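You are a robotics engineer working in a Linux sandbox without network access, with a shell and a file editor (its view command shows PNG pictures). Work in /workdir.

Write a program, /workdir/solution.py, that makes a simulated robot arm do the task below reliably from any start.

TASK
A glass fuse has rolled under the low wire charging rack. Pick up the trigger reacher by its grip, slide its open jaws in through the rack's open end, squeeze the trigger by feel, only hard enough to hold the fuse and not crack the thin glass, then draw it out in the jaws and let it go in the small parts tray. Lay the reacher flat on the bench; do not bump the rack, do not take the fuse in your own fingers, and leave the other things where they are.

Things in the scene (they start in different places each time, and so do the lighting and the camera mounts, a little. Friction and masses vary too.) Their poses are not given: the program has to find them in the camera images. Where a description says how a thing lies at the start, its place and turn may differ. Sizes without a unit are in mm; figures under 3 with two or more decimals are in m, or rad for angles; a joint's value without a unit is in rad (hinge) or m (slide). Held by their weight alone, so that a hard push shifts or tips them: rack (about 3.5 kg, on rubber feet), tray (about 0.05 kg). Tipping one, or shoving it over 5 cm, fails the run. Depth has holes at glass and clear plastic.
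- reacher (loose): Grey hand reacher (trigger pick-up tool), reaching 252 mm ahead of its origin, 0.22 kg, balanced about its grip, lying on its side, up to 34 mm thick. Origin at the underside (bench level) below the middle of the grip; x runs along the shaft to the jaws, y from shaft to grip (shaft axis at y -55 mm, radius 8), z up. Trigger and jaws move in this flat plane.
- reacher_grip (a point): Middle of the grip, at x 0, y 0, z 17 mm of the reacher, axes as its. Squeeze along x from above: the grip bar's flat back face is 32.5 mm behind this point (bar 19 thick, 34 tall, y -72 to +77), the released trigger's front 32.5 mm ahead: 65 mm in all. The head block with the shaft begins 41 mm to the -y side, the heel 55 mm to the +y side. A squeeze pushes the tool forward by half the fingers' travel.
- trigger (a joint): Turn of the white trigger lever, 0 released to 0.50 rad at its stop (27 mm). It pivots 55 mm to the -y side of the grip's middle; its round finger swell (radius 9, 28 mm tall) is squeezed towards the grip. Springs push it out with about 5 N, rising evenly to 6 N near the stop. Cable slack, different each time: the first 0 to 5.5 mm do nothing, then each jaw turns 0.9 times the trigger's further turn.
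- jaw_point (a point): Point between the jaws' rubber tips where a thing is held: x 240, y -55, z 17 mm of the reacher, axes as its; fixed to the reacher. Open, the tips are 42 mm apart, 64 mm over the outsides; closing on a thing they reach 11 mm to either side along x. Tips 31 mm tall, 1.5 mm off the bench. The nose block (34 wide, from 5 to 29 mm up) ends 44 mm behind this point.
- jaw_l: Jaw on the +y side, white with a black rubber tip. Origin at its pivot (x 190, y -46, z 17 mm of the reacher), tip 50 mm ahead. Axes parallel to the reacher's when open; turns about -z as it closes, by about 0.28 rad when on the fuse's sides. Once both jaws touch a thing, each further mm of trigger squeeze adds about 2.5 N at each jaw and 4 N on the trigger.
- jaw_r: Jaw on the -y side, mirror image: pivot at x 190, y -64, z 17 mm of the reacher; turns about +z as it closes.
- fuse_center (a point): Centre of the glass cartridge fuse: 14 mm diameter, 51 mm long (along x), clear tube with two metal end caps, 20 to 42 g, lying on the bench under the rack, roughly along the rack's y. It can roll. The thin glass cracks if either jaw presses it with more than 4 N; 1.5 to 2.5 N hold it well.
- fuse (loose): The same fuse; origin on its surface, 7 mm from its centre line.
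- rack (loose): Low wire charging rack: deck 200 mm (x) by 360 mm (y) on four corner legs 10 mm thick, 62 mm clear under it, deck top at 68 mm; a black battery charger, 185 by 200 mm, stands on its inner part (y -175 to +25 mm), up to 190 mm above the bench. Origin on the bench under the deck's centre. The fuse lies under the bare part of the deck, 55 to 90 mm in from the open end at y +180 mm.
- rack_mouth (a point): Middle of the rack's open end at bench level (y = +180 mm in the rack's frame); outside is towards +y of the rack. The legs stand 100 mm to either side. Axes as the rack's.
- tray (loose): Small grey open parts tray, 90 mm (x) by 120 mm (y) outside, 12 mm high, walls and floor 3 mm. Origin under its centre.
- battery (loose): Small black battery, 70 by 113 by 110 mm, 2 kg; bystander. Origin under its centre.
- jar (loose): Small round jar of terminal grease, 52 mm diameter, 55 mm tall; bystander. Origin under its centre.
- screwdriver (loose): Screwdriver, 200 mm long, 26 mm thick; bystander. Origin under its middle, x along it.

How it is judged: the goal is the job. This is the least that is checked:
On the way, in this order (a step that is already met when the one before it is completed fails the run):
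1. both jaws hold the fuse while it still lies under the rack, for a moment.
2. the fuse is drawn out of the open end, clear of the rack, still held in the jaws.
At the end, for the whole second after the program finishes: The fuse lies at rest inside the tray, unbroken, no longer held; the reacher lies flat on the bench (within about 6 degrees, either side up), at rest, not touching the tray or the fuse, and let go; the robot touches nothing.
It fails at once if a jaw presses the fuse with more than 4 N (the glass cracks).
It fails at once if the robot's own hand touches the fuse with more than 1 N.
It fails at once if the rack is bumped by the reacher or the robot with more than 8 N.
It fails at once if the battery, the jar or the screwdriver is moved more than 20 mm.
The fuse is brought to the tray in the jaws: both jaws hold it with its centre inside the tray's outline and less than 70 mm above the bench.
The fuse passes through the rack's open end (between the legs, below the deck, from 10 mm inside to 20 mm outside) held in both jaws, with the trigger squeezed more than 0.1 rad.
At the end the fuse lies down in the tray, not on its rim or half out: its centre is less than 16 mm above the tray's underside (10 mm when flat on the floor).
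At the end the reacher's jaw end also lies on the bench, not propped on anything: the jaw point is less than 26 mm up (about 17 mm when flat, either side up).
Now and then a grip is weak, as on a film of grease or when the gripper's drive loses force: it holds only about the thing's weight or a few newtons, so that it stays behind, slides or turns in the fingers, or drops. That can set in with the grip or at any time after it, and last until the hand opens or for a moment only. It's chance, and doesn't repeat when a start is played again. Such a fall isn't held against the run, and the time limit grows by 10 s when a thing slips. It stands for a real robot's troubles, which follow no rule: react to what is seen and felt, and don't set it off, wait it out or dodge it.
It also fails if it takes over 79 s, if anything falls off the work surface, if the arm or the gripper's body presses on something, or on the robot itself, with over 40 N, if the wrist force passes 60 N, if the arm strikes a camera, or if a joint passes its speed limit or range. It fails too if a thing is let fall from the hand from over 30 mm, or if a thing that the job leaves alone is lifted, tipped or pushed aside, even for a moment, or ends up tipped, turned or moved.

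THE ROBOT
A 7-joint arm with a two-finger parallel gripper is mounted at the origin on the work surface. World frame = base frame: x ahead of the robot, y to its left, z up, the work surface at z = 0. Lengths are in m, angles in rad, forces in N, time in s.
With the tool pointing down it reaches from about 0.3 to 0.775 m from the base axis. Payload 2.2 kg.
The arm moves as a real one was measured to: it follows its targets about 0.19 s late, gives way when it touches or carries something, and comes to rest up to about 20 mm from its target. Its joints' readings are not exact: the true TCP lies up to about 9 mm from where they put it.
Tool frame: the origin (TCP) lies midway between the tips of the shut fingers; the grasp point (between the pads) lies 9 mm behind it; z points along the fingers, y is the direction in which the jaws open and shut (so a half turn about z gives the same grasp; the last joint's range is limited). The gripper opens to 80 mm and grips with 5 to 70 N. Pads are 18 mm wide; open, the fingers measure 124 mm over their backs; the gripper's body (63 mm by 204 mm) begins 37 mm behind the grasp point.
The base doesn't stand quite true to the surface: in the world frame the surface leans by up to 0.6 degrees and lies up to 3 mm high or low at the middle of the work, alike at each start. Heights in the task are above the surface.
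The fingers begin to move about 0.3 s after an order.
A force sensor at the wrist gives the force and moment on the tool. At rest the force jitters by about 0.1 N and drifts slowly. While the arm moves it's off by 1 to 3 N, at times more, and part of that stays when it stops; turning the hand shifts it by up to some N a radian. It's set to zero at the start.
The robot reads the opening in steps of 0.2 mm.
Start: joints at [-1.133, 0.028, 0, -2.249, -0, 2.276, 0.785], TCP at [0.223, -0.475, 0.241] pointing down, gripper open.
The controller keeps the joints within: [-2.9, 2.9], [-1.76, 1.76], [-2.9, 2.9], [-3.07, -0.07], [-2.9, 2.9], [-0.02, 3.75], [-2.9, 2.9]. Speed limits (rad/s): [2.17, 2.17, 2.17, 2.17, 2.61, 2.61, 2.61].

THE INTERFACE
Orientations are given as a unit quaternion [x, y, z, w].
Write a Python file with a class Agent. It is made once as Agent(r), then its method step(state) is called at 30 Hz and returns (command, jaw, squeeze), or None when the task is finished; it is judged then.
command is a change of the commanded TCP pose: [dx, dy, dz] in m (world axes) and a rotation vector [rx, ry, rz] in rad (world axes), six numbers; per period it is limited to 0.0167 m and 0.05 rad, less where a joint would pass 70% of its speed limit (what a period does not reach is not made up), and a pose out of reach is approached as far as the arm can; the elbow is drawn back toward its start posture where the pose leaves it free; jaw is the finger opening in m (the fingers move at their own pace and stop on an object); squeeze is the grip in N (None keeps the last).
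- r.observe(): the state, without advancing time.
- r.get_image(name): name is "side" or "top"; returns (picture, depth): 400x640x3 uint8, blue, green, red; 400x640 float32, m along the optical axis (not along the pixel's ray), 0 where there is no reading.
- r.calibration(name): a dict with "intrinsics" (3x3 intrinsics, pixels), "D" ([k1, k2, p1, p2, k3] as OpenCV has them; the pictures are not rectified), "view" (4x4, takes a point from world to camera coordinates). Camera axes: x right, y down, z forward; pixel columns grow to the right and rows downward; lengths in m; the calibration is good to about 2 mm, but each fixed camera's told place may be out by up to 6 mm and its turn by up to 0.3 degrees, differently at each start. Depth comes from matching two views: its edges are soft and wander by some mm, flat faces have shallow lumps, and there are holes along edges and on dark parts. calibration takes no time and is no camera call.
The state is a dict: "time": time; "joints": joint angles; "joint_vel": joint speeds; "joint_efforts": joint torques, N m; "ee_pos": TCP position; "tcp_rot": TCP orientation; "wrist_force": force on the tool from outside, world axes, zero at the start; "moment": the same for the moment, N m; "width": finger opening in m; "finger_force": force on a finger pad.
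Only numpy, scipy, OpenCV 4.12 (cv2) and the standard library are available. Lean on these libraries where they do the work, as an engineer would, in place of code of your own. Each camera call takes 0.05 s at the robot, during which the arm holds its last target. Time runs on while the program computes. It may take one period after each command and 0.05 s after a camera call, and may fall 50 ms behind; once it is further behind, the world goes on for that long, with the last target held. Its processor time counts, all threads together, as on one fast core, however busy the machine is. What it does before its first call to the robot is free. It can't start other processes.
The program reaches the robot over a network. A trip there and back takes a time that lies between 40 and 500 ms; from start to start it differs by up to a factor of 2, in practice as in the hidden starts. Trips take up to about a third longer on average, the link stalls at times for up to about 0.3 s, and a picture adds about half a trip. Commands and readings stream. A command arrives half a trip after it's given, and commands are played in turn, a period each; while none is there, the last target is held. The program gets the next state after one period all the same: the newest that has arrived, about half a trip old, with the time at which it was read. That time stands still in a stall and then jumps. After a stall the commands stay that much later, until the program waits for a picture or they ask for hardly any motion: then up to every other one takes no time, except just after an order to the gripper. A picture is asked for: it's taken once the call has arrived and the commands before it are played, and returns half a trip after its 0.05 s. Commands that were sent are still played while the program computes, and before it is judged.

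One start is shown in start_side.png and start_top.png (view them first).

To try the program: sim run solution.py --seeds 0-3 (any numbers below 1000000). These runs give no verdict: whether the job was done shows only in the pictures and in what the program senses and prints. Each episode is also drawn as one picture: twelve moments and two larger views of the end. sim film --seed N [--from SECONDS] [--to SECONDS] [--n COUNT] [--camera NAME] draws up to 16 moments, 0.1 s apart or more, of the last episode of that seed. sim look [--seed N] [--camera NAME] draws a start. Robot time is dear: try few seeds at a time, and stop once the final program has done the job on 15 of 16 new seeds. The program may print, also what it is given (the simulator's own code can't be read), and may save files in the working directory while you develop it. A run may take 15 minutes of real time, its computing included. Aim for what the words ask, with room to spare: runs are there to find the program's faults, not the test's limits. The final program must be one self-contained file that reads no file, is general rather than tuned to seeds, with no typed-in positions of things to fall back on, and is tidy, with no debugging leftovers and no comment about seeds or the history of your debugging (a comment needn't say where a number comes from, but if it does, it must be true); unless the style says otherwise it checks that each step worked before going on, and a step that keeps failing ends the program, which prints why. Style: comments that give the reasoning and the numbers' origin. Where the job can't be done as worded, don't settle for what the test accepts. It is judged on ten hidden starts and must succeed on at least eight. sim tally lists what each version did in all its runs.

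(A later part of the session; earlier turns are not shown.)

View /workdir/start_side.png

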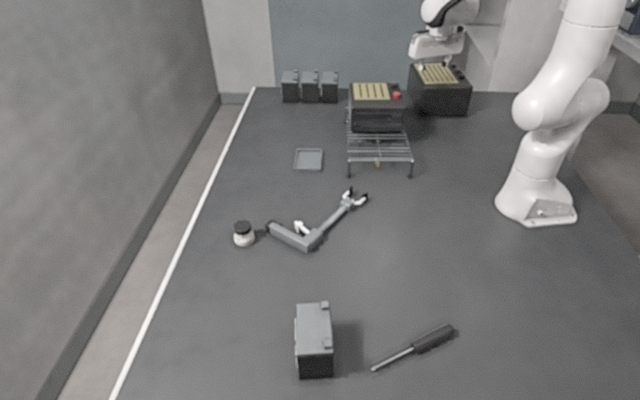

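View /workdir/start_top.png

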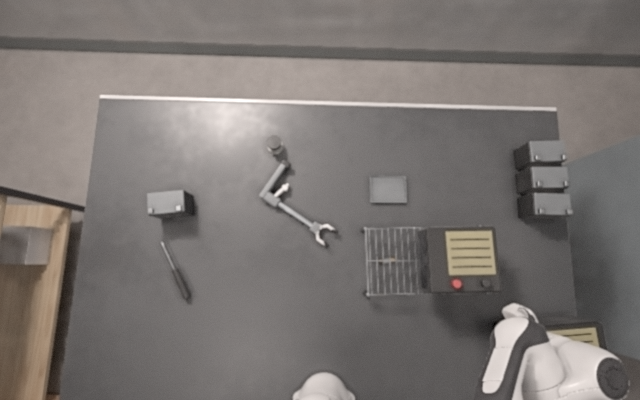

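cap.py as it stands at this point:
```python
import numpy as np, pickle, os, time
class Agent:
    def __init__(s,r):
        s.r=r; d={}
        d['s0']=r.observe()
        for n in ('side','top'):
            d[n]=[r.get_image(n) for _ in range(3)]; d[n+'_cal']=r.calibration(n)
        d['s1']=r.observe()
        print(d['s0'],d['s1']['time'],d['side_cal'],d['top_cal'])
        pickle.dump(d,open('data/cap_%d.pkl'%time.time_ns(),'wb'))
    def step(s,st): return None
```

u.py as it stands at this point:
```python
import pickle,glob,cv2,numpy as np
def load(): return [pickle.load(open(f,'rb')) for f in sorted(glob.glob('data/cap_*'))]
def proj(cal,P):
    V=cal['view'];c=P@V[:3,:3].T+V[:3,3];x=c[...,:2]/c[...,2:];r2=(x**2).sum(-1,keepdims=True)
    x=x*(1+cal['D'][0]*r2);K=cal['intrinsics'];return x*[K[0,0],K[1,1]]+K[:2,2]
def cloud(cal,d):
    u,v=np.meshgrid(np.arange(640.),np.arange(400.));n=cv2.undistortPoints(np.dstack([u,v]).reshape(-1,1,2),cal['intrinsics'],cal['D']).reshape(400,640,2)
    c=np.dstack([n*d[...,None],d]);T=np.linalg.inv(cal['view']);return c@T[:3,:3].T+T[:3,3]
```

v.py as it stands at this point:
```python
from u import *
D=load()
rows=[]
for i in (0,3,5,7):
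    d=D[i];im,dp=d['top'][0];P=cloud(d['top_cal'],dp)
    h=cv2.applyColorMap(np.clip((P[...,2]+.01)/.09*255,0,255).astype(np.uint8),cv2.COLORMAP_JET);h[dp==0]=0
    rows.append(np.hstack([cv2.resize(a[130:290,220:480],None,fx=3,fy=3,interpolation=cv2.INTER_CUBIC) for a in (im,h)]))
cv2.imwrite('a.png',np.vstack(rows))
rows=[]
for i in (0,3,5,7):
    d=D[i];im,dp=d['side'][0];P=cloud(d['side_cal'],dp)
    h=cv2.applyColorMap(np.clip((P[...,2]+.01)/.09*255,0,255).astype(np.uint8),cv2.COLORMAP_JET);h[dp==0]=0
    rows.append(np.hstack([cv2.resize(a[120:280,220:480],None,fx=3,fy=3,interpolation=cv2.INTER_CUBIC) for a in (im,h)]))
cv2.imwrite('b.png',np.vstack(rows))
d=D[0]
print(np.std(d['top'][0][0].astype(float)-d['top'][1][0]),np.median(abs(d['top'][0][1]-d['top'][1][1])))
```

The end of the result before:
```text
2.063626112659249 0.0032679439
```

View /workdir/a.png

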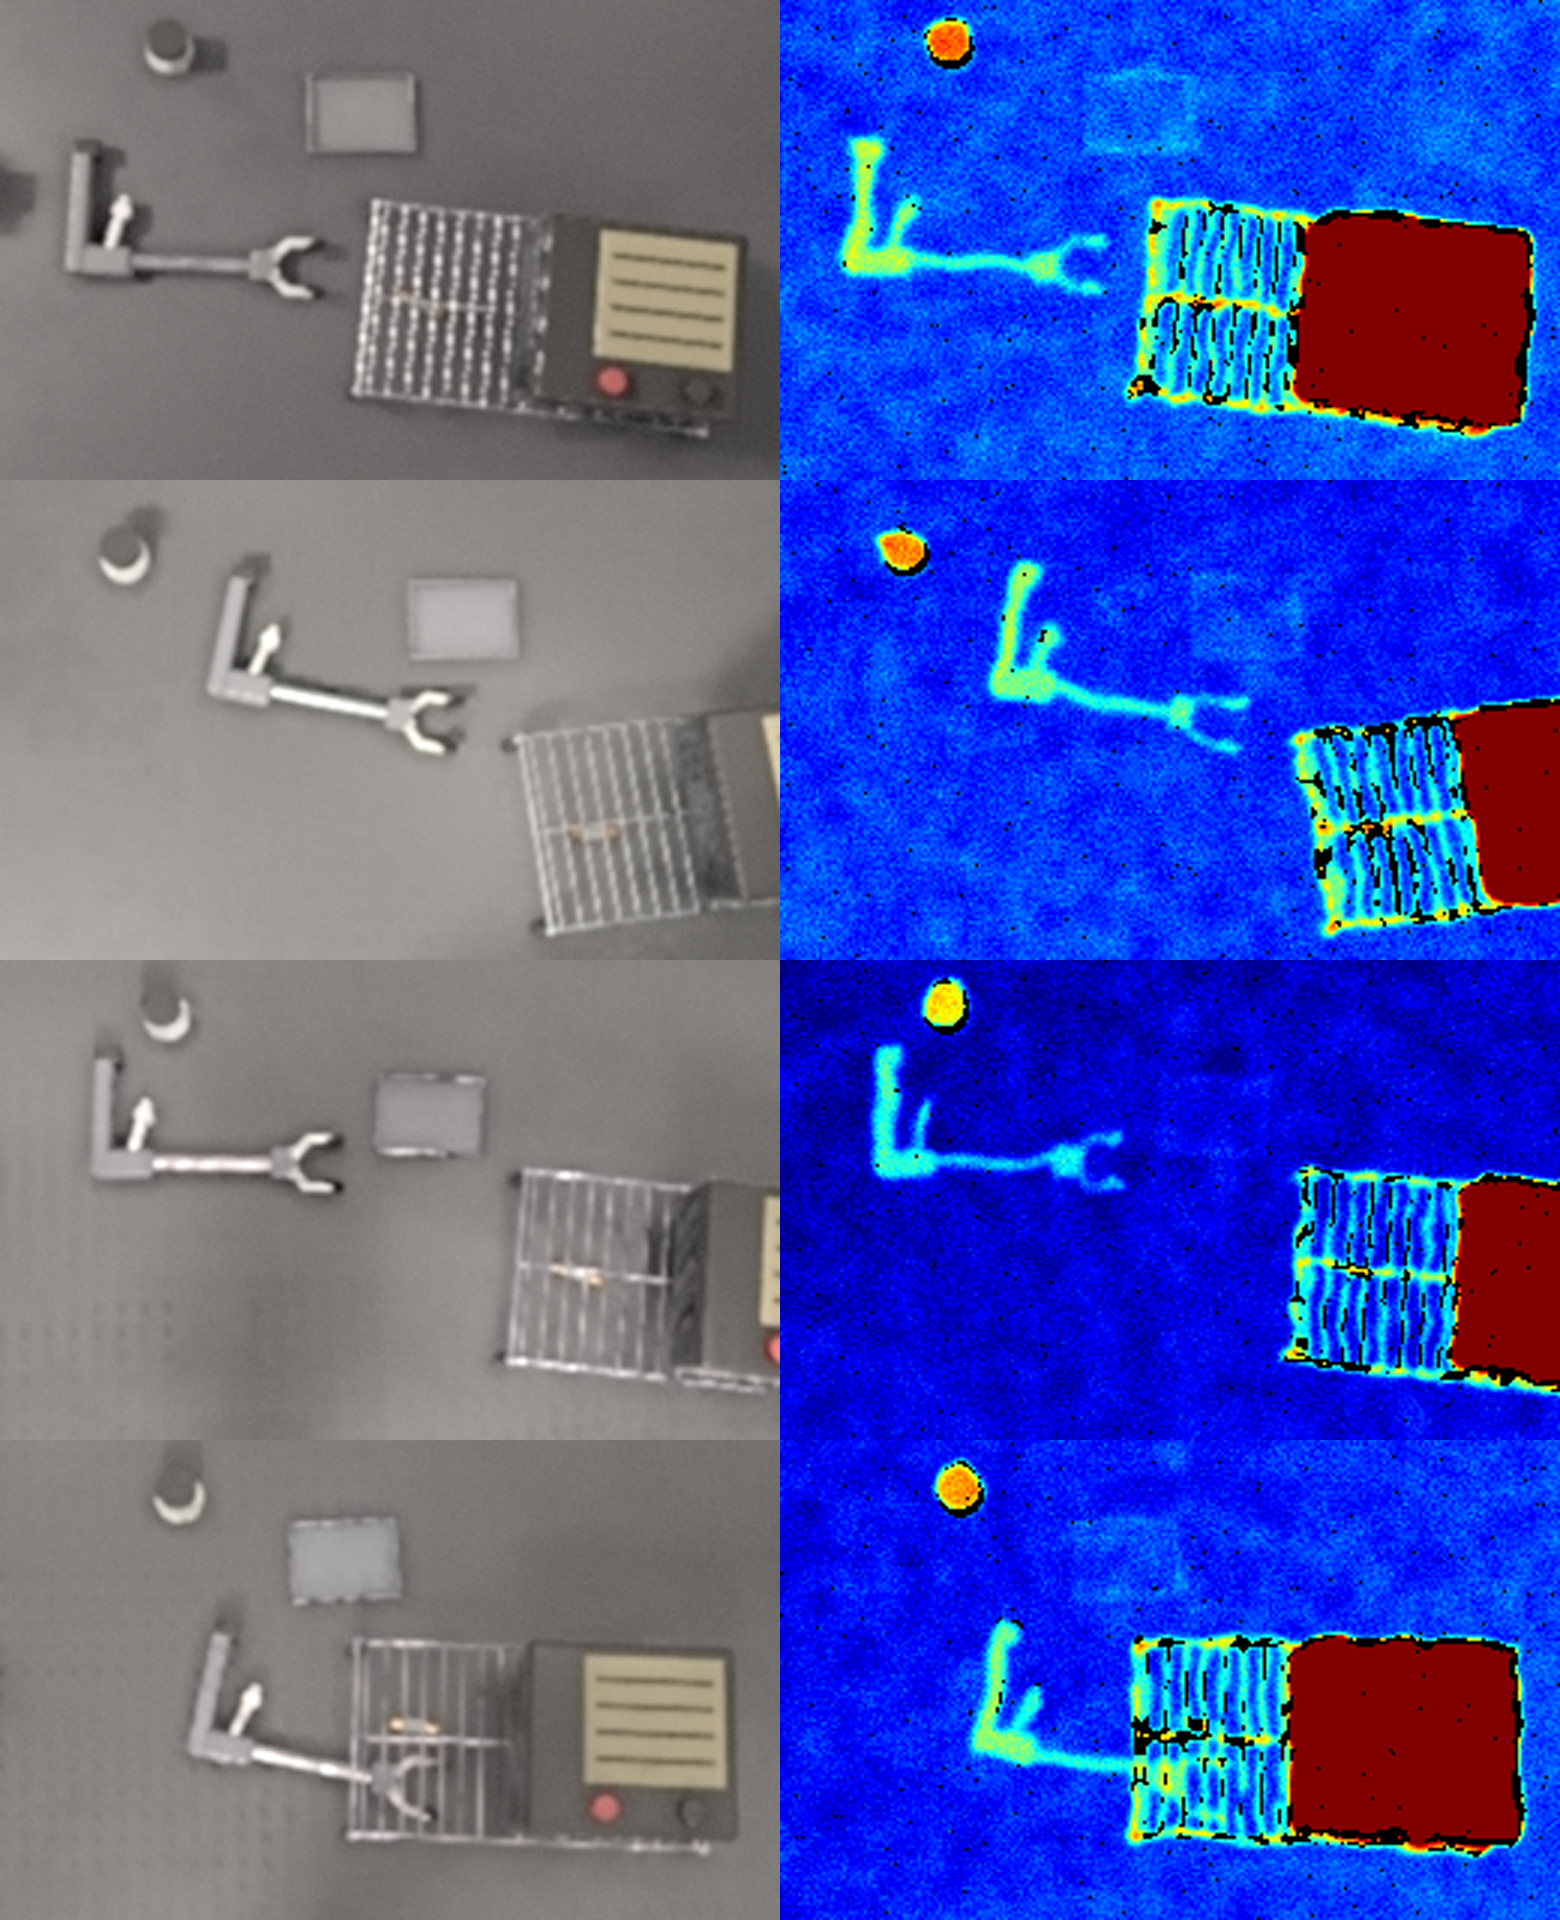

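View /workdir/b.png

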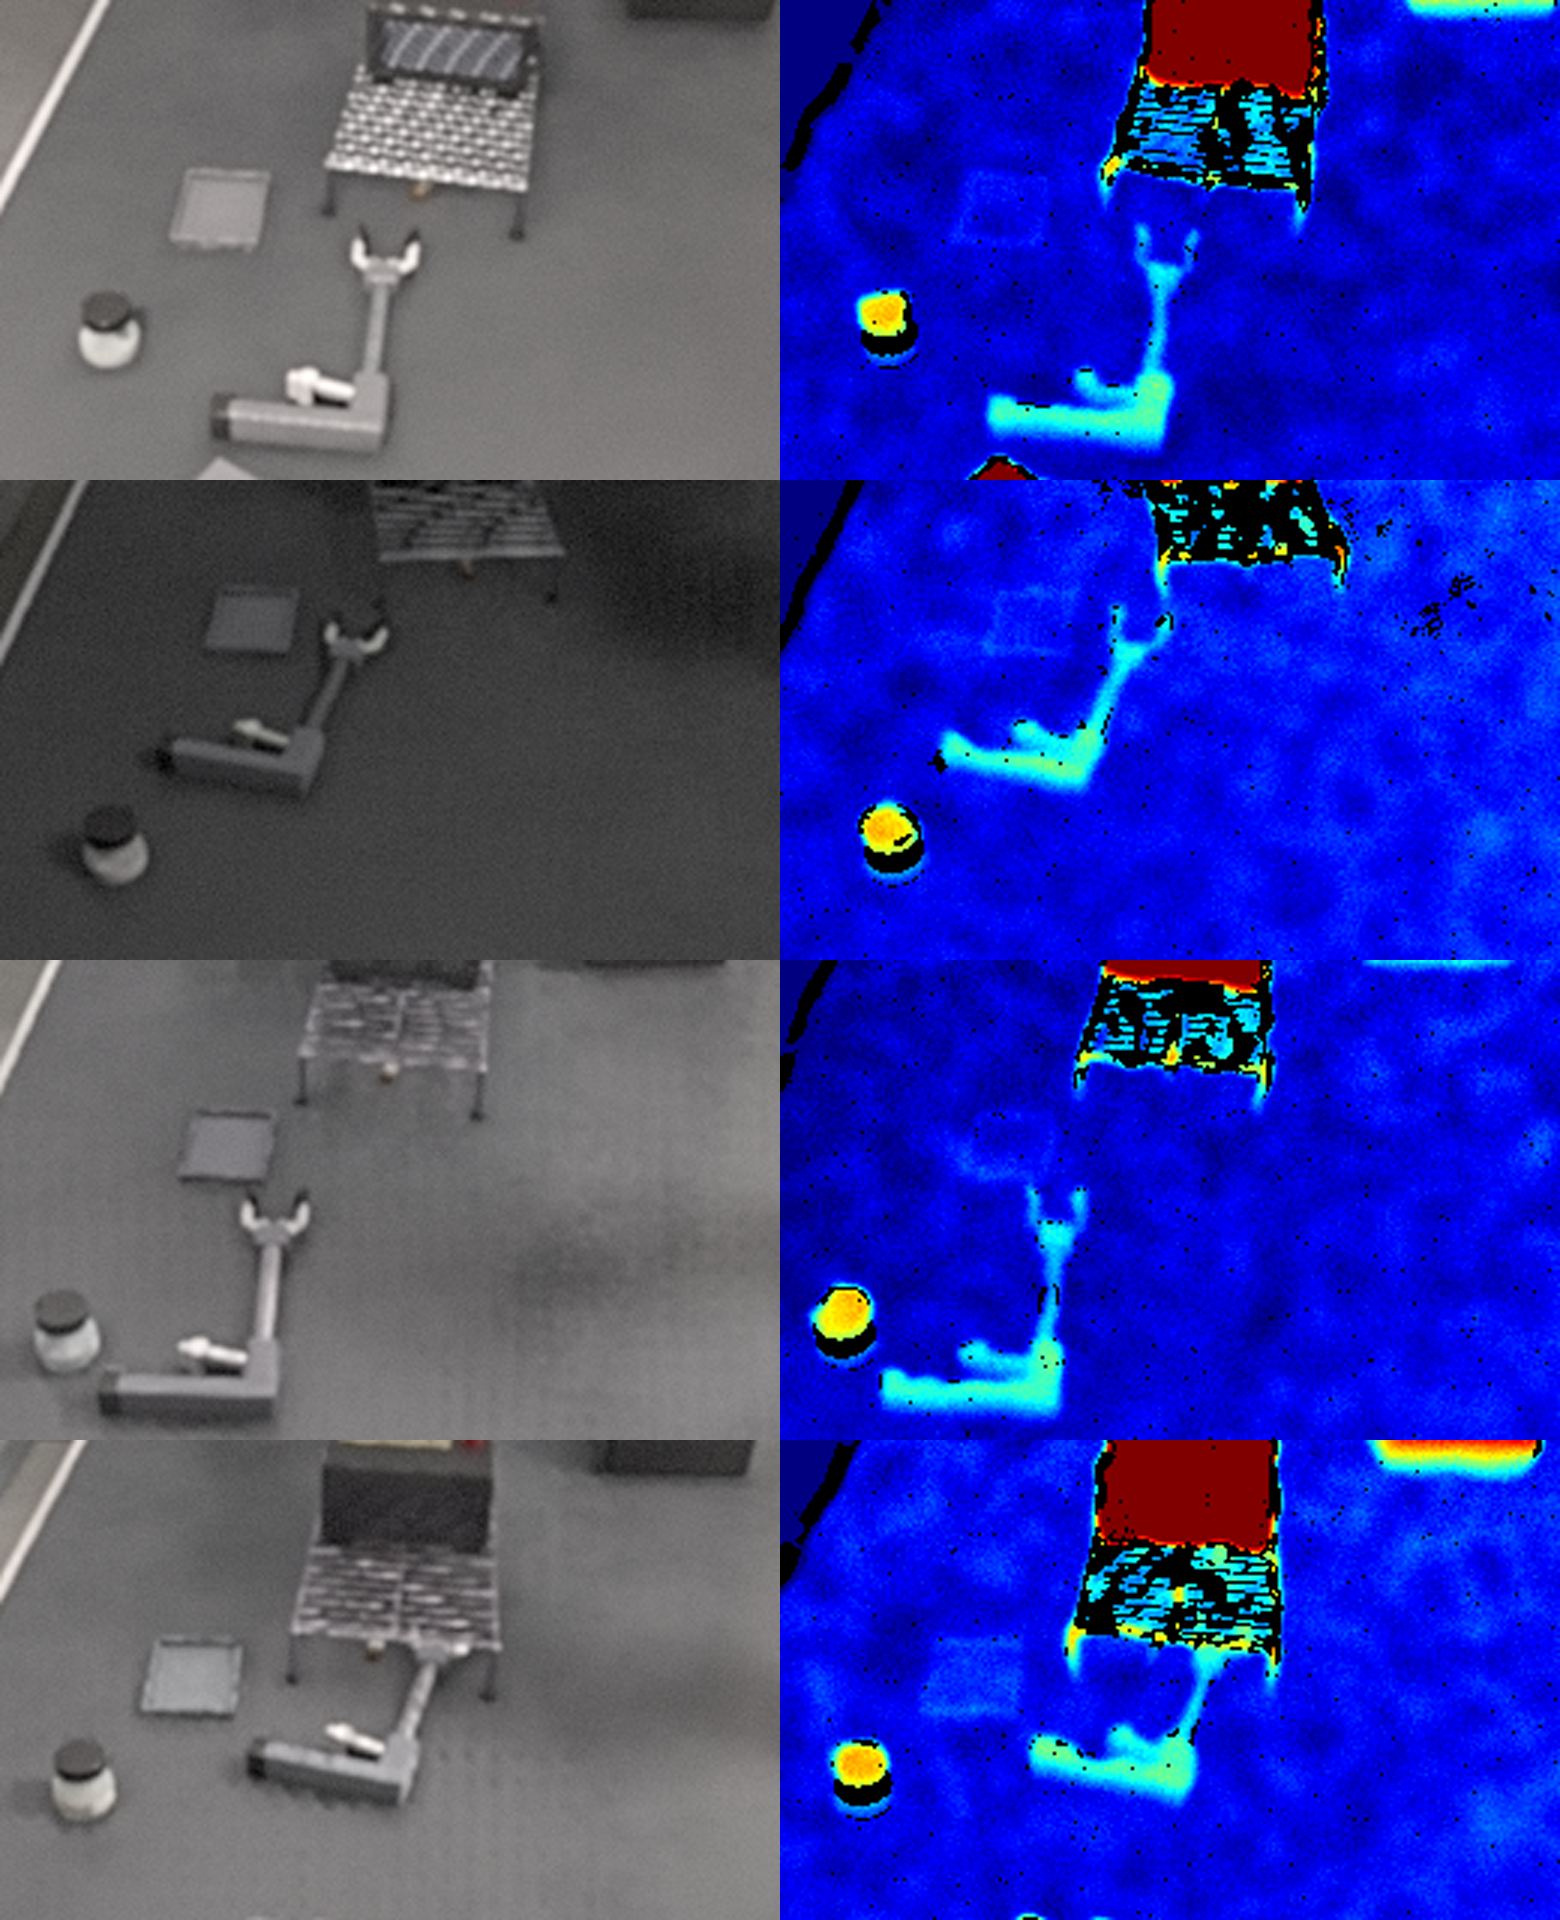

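```bash
cd /workdir; sed -i '/print(/d' cap.py; sim run cap.py --seeds 8-31 | grep -c ran; cat > v.py <<'E'
from u import *
D=load()
def rect(cal,im,z,x0,x1,y0,y1,res):
    X,Y=np.meshgrid(np.arange(x1,x0,-res),np.arange(y1,y0,-res),indexing='ij')
    uv=proj(cal,np.dstack([X,Y,0*X+z])).astype(np.float32)
    return cv2.remap(im,uv[...,0],uv[...,1],cv2.INTER_CUBIC)
T=[rect(d['top_cal'],d['top'][0][0],0.01,.2,.85,-.55,.65,.0025) for d in D]
for i,t in enumerate(T): cv2.putText(t,str(i),(5,20),0,.7,(0,255,255),2)
cv2.imwrite('a.png',np.vstack([np.hstack(T[4*i:4*i+4]) for i in range(8)]))
d=D[0];a,b=[d['top'][k][1] for k in (0,1)];a0=cv2.blur(a-b,(9,9));print(np.median(abs(a0)))
E
python3 v.py
```

View /workdir/a.png

```text
24
0.007596367
```

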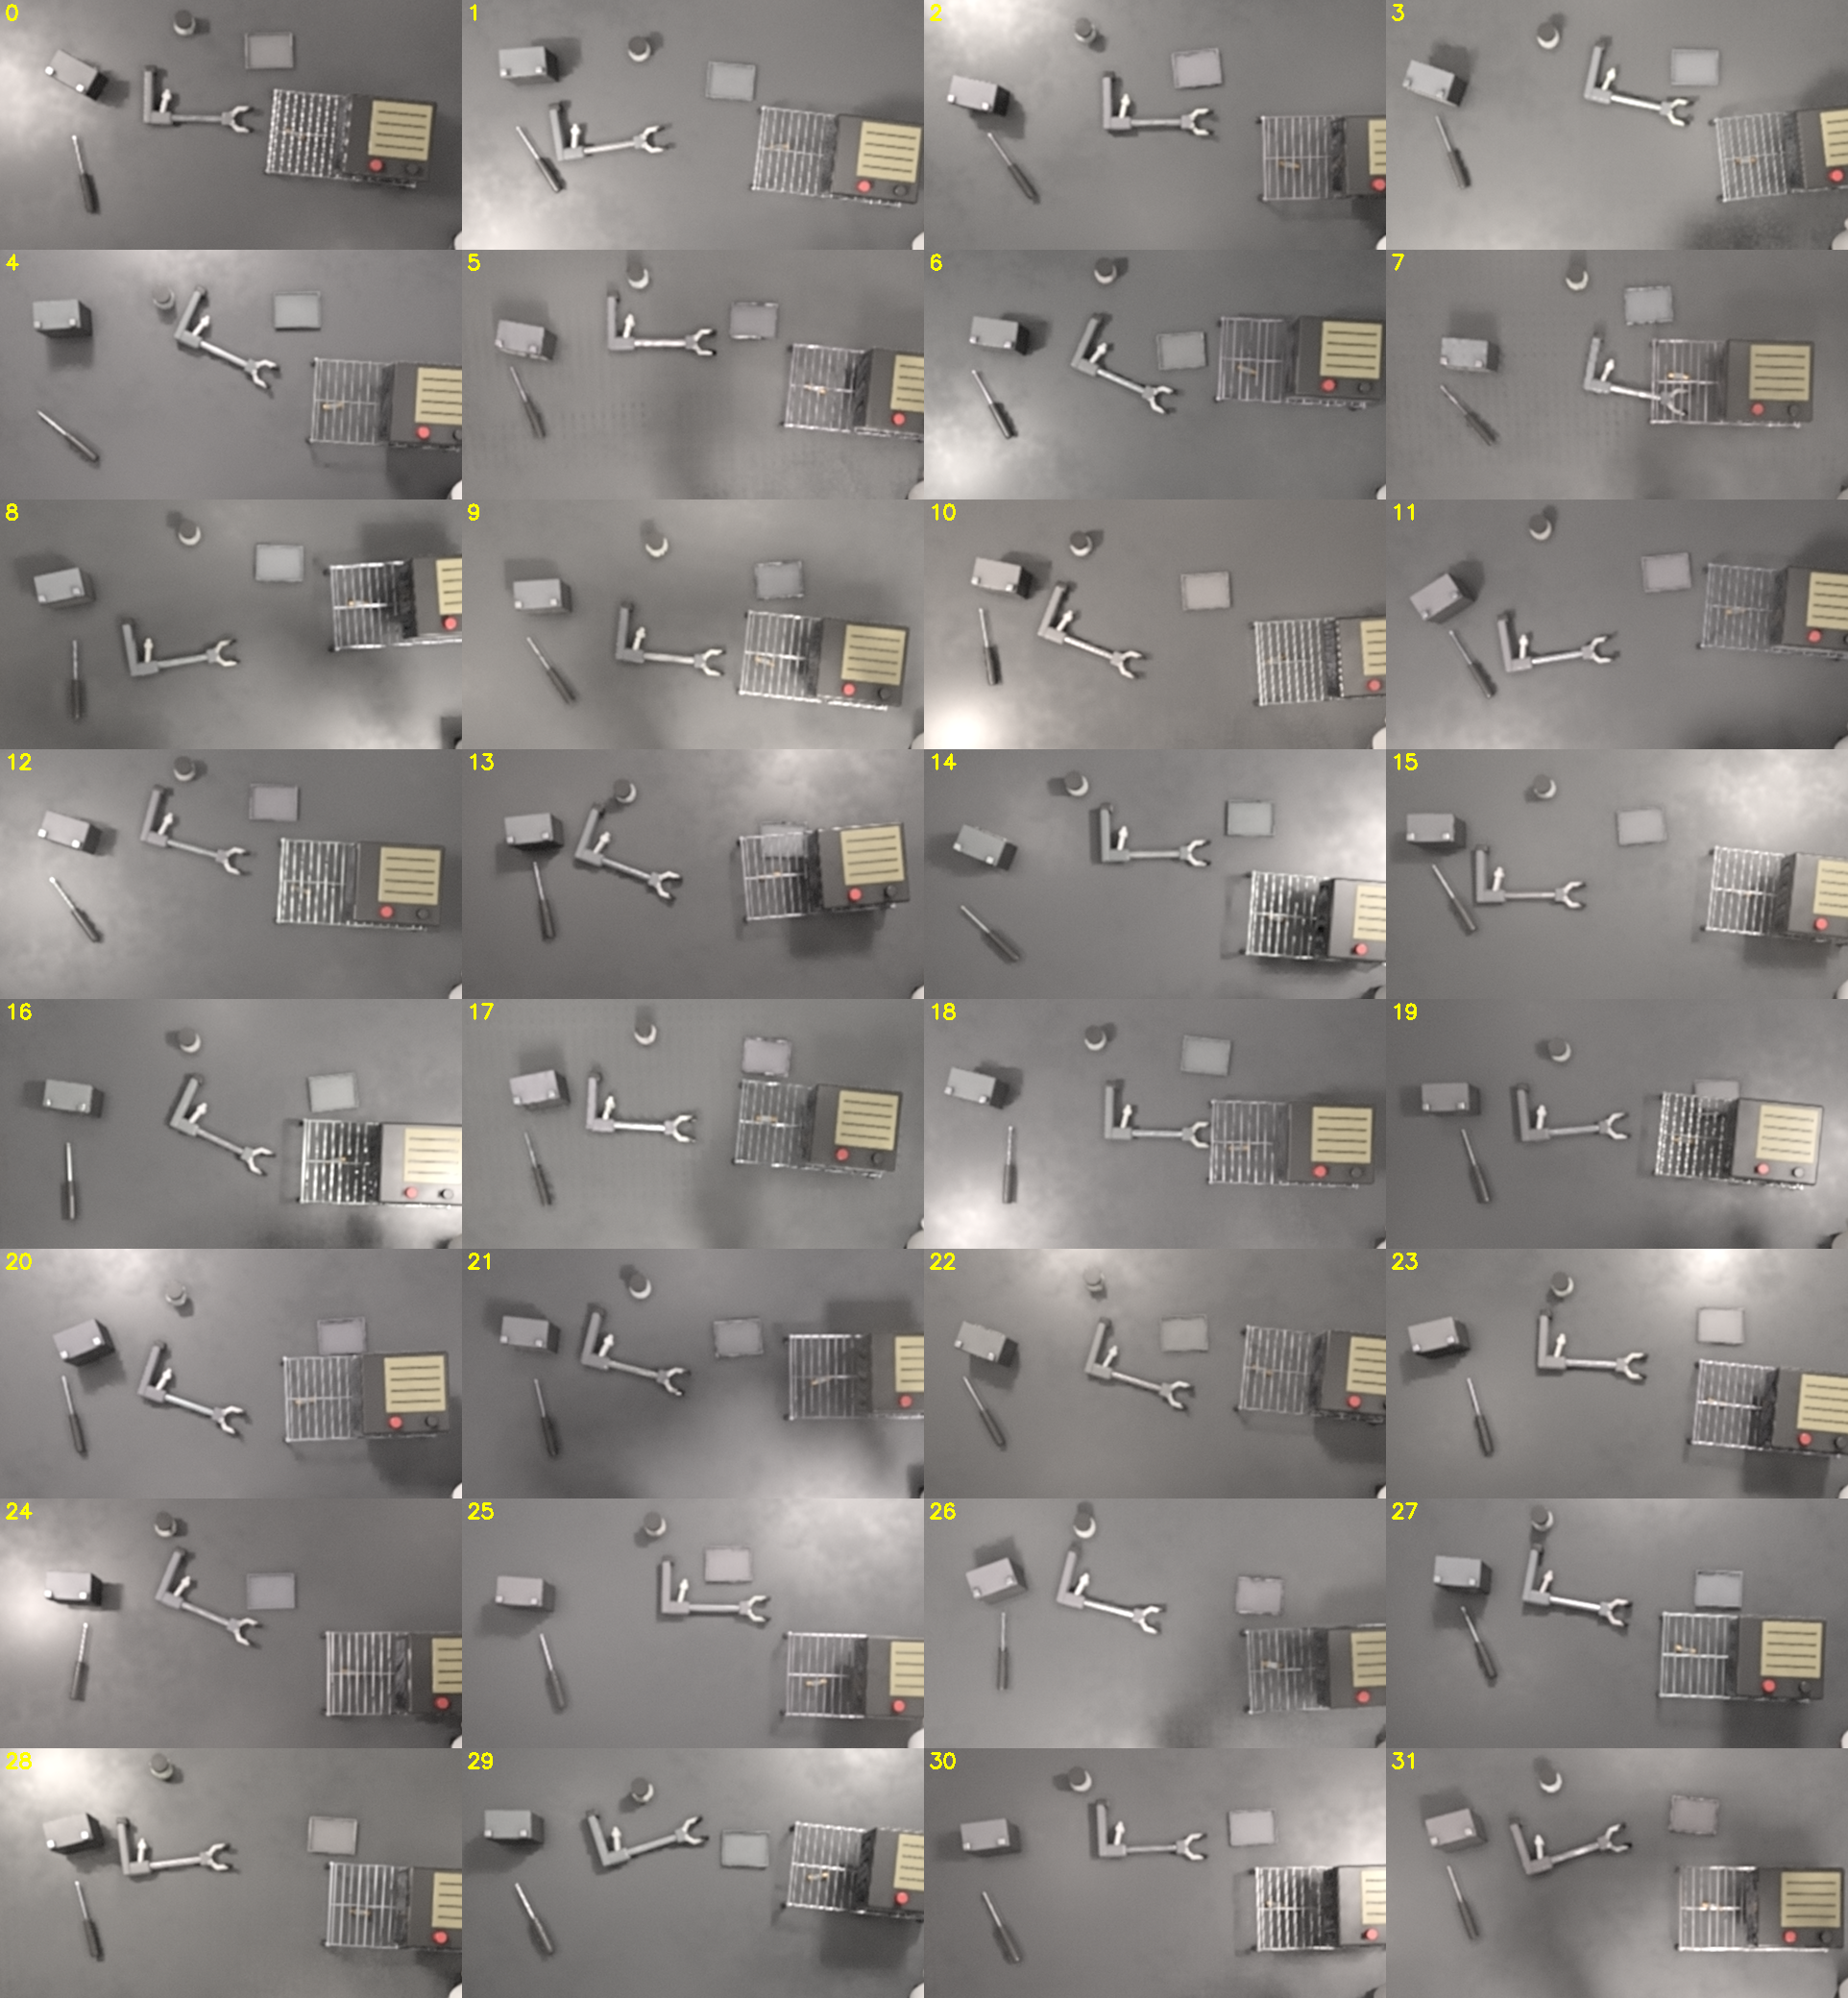

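```bash
cd /workdir; cat > v.py <<'E'
from u import *
from scipy.optimize import minimize
from scipy.ndimage import map_coordinates as mc
D=load()
def W(p,P):
    c,s=np.cos(p[2]),np.sin(p[2]);return np.stack([p[0]+c*P[...,0]-s*P[...,1],p[1]+s*P[...,0]+c*P[...,1],P[...,2]],-1)
def samp(cal,im,P):
    uv=proj(cal,P).astype(np.float32);return cv2.remap(im,uv[...,0],uv[...,1],cv2.INTER_CUBIC)
def grid(x0,x1,y0,y1,res,z):
    X,Y=np.meshgrid(np.arange(x0,x1,res),np.arange(y1,y0,-res));return np.dstack([X,Y,0*X+z])
res=.004;G=grid(.2,.85,-.3,.6,res,.025)
R=[];K=[]
for d in D:
    cal=d['top_cal'];h=np.nanmean([np.where(dp>0,cloud(cal,dp)[...,2],np.nan) for _,dp in d['top']],0);h=np.nan_to_num(h).astype(np.float32)
    H=samp(cal,h,G);H-=np.median(H);H=np.clip(H,-.01,.05);best=(-1,)
    for a in np.radians(np.arange(-135,-45,2)):
        T=np.zeros((140,140),np.float32)
        for (x0,x1,y0,y1,z) in[(-.0325,-.0135,-.072,.077,.034),(-.0325,.04,-.069,-.041,.034),(0,.19,-.063,-.047,.025),(.17,.196,-.072,-.038,.029)]:
            q=W((0,0,a),np.array([[x0,y0,0],[x1,y0,0],[x1,y1,0],[x0,y1,0]]));cv2.fillConvexPoly(T,np.int32((q[:,:2]*[1,-1]/res+70)*16),z,shift=4)
        m=cv2.matchTemplate(cv2.copyMakeBorder(H,70,69,70,69,0),T-cv2.GaussianBlur(T,(0,0),5),cv2.TM_CCORR);_,v,_,l=cv2.minMaxLoc(m)
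        if v>best[0]:best=(v,*G[l[1],l[0],:2],a)
    R.append(np.array(best[1:]))
    im=np.mean([i for i,_ in d['top']],0).astype(np.float32);d['im']=im;d['h']=h-np.median(samp(cal,h,G))
    G2=grid(.25,.75,-.6,0,.002,.19);I=samp(cal,im,G2);m=((I[...,2]+I[...,1])/2-I[...,0]>25)&(I[...,2]-I[...,1]<25)
    m=cv2.morphologyEx(m.astype(np.uint8),cv2.MORPH_CLOSE,np.ones((7,7)));c=max(cv2.findContours(m,0,1)[0],key=cv2.contourArea);(u,v),sz,an=cv2.minAreaRect(c)
    an=(an+45)%90-45;K.append(np.array([.25+u*.002,-v*.002,-np.radians(an)]));print(np.round(R[-1],3),np.round(K[-1],3),np.round(sz),np.round(np.median(samp(cal,d['h'],G2)[m>0]),3))
Gm=grid(-.06,.28,-.11,.1,.001,.025)
for it in range(3):
    A=np.mean([samp(d['top_cal'],d['im'],W(p,Gm)) for d,p in zip(D,R)],0);A1=A.mean(2);A1=(A1-cv2.GaussianBlur(A1,(0,0),10))[::2,::2]
    R=[minimize(lambda q:-(samp(d['top_cal'],d['im'][...,1].copy(),W(q,Gm[::2,::2]))*A1).mean(),p,method='Nelder-Mead',options=dict(initial_simplex=p+np.vstack([np.zeros(3),np.diag([.002,.002,.01])]),xatol=2e-4,fatol=1)).x for d,p in zip(D,R)]
def show(A,x0,y1,s,gain=(70,230)):
    A=cv2.resize(np.clip((A-gain[0])/(gain[1]-gain[0])*255,0,255).astype(np.uint8),None,fx=s,fy=s,interpolation=cv2.INTER_CUBIC)
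    for x in range(x0,500,20):
        for y in range(y1,-500,-20): cv2.circle(A,(int((x-x0+.5)*s),int((y1-y+.5)*s)),3 if x*y==0 else 1,(0,0,255),-1)
    return A
Ah=np.mean([samp(d['top_cal'],d['h'],W(p,Gm)) for d,p in zip(D,R)],0)
cv2.imwrite('a.png',np.vstack([show(A,-60,100,4),show(np.dstack([Ah]*3),-60,100,4,(0,.035))]))
o=[]
for z in (.19,.065):
    Gk=grid(-.14,.14,-.12,.32,.001,z);o.append(show(np.mean([samp(d['top_cal'],d['im'],W(p,Gk)) for d,p in zip(D,K)],0),-140,320,3,(40,220)))
cv2.imwrite('b.png',np.hstack(o))
pickle.dump((R,K),open('RK.pkl','wb'))
E
python3 v.py 2>&1 | grep -v -i warn
```

View /workdir/a.png

View /workdir/b.png

```text
  cal=d['top_cal'];h=np.nanmean([np.where(dp>0,cloud(cal,dp)[...,2],np.nan) for _,dp in d['top']],0);h=np.nan_to_num(h).astype(np.float32)
[ 0.6    0.236 -1.623] [ 0.495 -0.323 -0.091] [60. 65.] 0.174
[ 0.508  0.376 -1.414] [ 0.448 -0.383 -0.117] [61. 66.] 0.173
[ 0.588  0.144 -1.588] [ 0.461 -0.49   0.022] [65. 60.] 0.177
[ 0.66   0.088 -1.798] [ 0.48  -0.47   0.117] [66. 61.] 0.171
[ 0.672  0.136 -2.042] [ 0.457 -0.426 -0.057] [60. 65.] 0.175
[ 0.664  0.232 -1.588] [ 0.482 -0.459 -0.103] [61. 65.] 0.175
[ 0.6    0.204 -1.972] [ 0.561 -0.381 -0.051] [59. 64.] 0.173
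[ 0.552  0.088 -1.763] [ 0.515 -0.313 -0.   ] [63. 59.] 0.176
[ 0.468  0.288 -1.414] [ 0.595 -0.471  0.071] [66. 63.] 0.174
[ 0.504  0.208 -1.658] [ 0.439 -0.35  -0.115] [61. 65.] 0.174
[ 0.556  0.296 -1.937] [ 0.458 -0.474  0.068] [66. 61.] 0.176
[ 0.48   0.316 -1.414] [ 0.561 -0.441 -0.083] [60. 65.] 0.171
[ 0.672  0.232 -1.833] [ 0.507 -0.346 -0.055] [59. 64.] 0.173
[ 0.628  0.3   -1.937] [ 0.551 -0.347  0.093] [65. 60.] 0.174
[ 0.628  0.152 -1.518] [ 0.42  -0.455 -0.083] [58. 64.] 0.173
[ 0.524  0.38  -1.588] [ 0.472 -0.454 -0.097] [61. 66.] 0.173
[ 0.576  0.144 -2.042] [ 0.437 -0.401 -0.037] [58. 63.] 0.177
[ 0.58   0.288 -1.623] [ 0.516 -0.337 -0.1  ] [60. 64.] 0.172
[ 0.556  0.144 -1.588] [ 0.487 -0.361 -0.033] [59. 64.] 0.173
[ 0.552  0.268 -1.449] [ 0.489 -0.327 -0.08 ] [58. 62.] 0.173
[ 0.528  0.236 -1.902] [ 0.482 -0.357  0.038] [65. 60.] 0.174
[ 0.616  0.292 -1.833] [ 0.532 -0.462 -0.   ] [66. 60.] 0.176
[ 0.588  0.18  -1.868] [ 0.526 -0.44  -0.091] [60. 65.] 0.172
[ 0.612  0.216 -1.623] [ 0.442 -0.419 -0.093] [61. 66.] 0.173
[ 0.64   0.184 -1.972] [ 0.416 -0.457 -0.   ] [63. 58.] 0.174
[ 0.62   0.092 -1.588] [ 0.405 -0.454 -0.029] [60. 65.] 0.177
[ 0.644  0.252 -1.833] [ 0.434 -0.45   0.045] [64. 58.] 0.174
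[ 0.648  0.248 -1.763] [ 0.45  -0.334 -0.033] [60. 65.] 0.178
[ 0.592  0.3   -1.414] [ 0.449 -0.463 -0.049] [60. 65.] 0.175
[ 0.62   0.268 -1.274] [ 0.53  -0.466 -0.107] [61. 65.] 0.174
[ 0.64   0.16  -1.518] [ 0.452 -0.473 -0.   ] [63. 56.] 0.174
[ 0.596  0.272 -1.239] [ 0.449 -0.378 -0.   ] [64. 59.] 0.173
```

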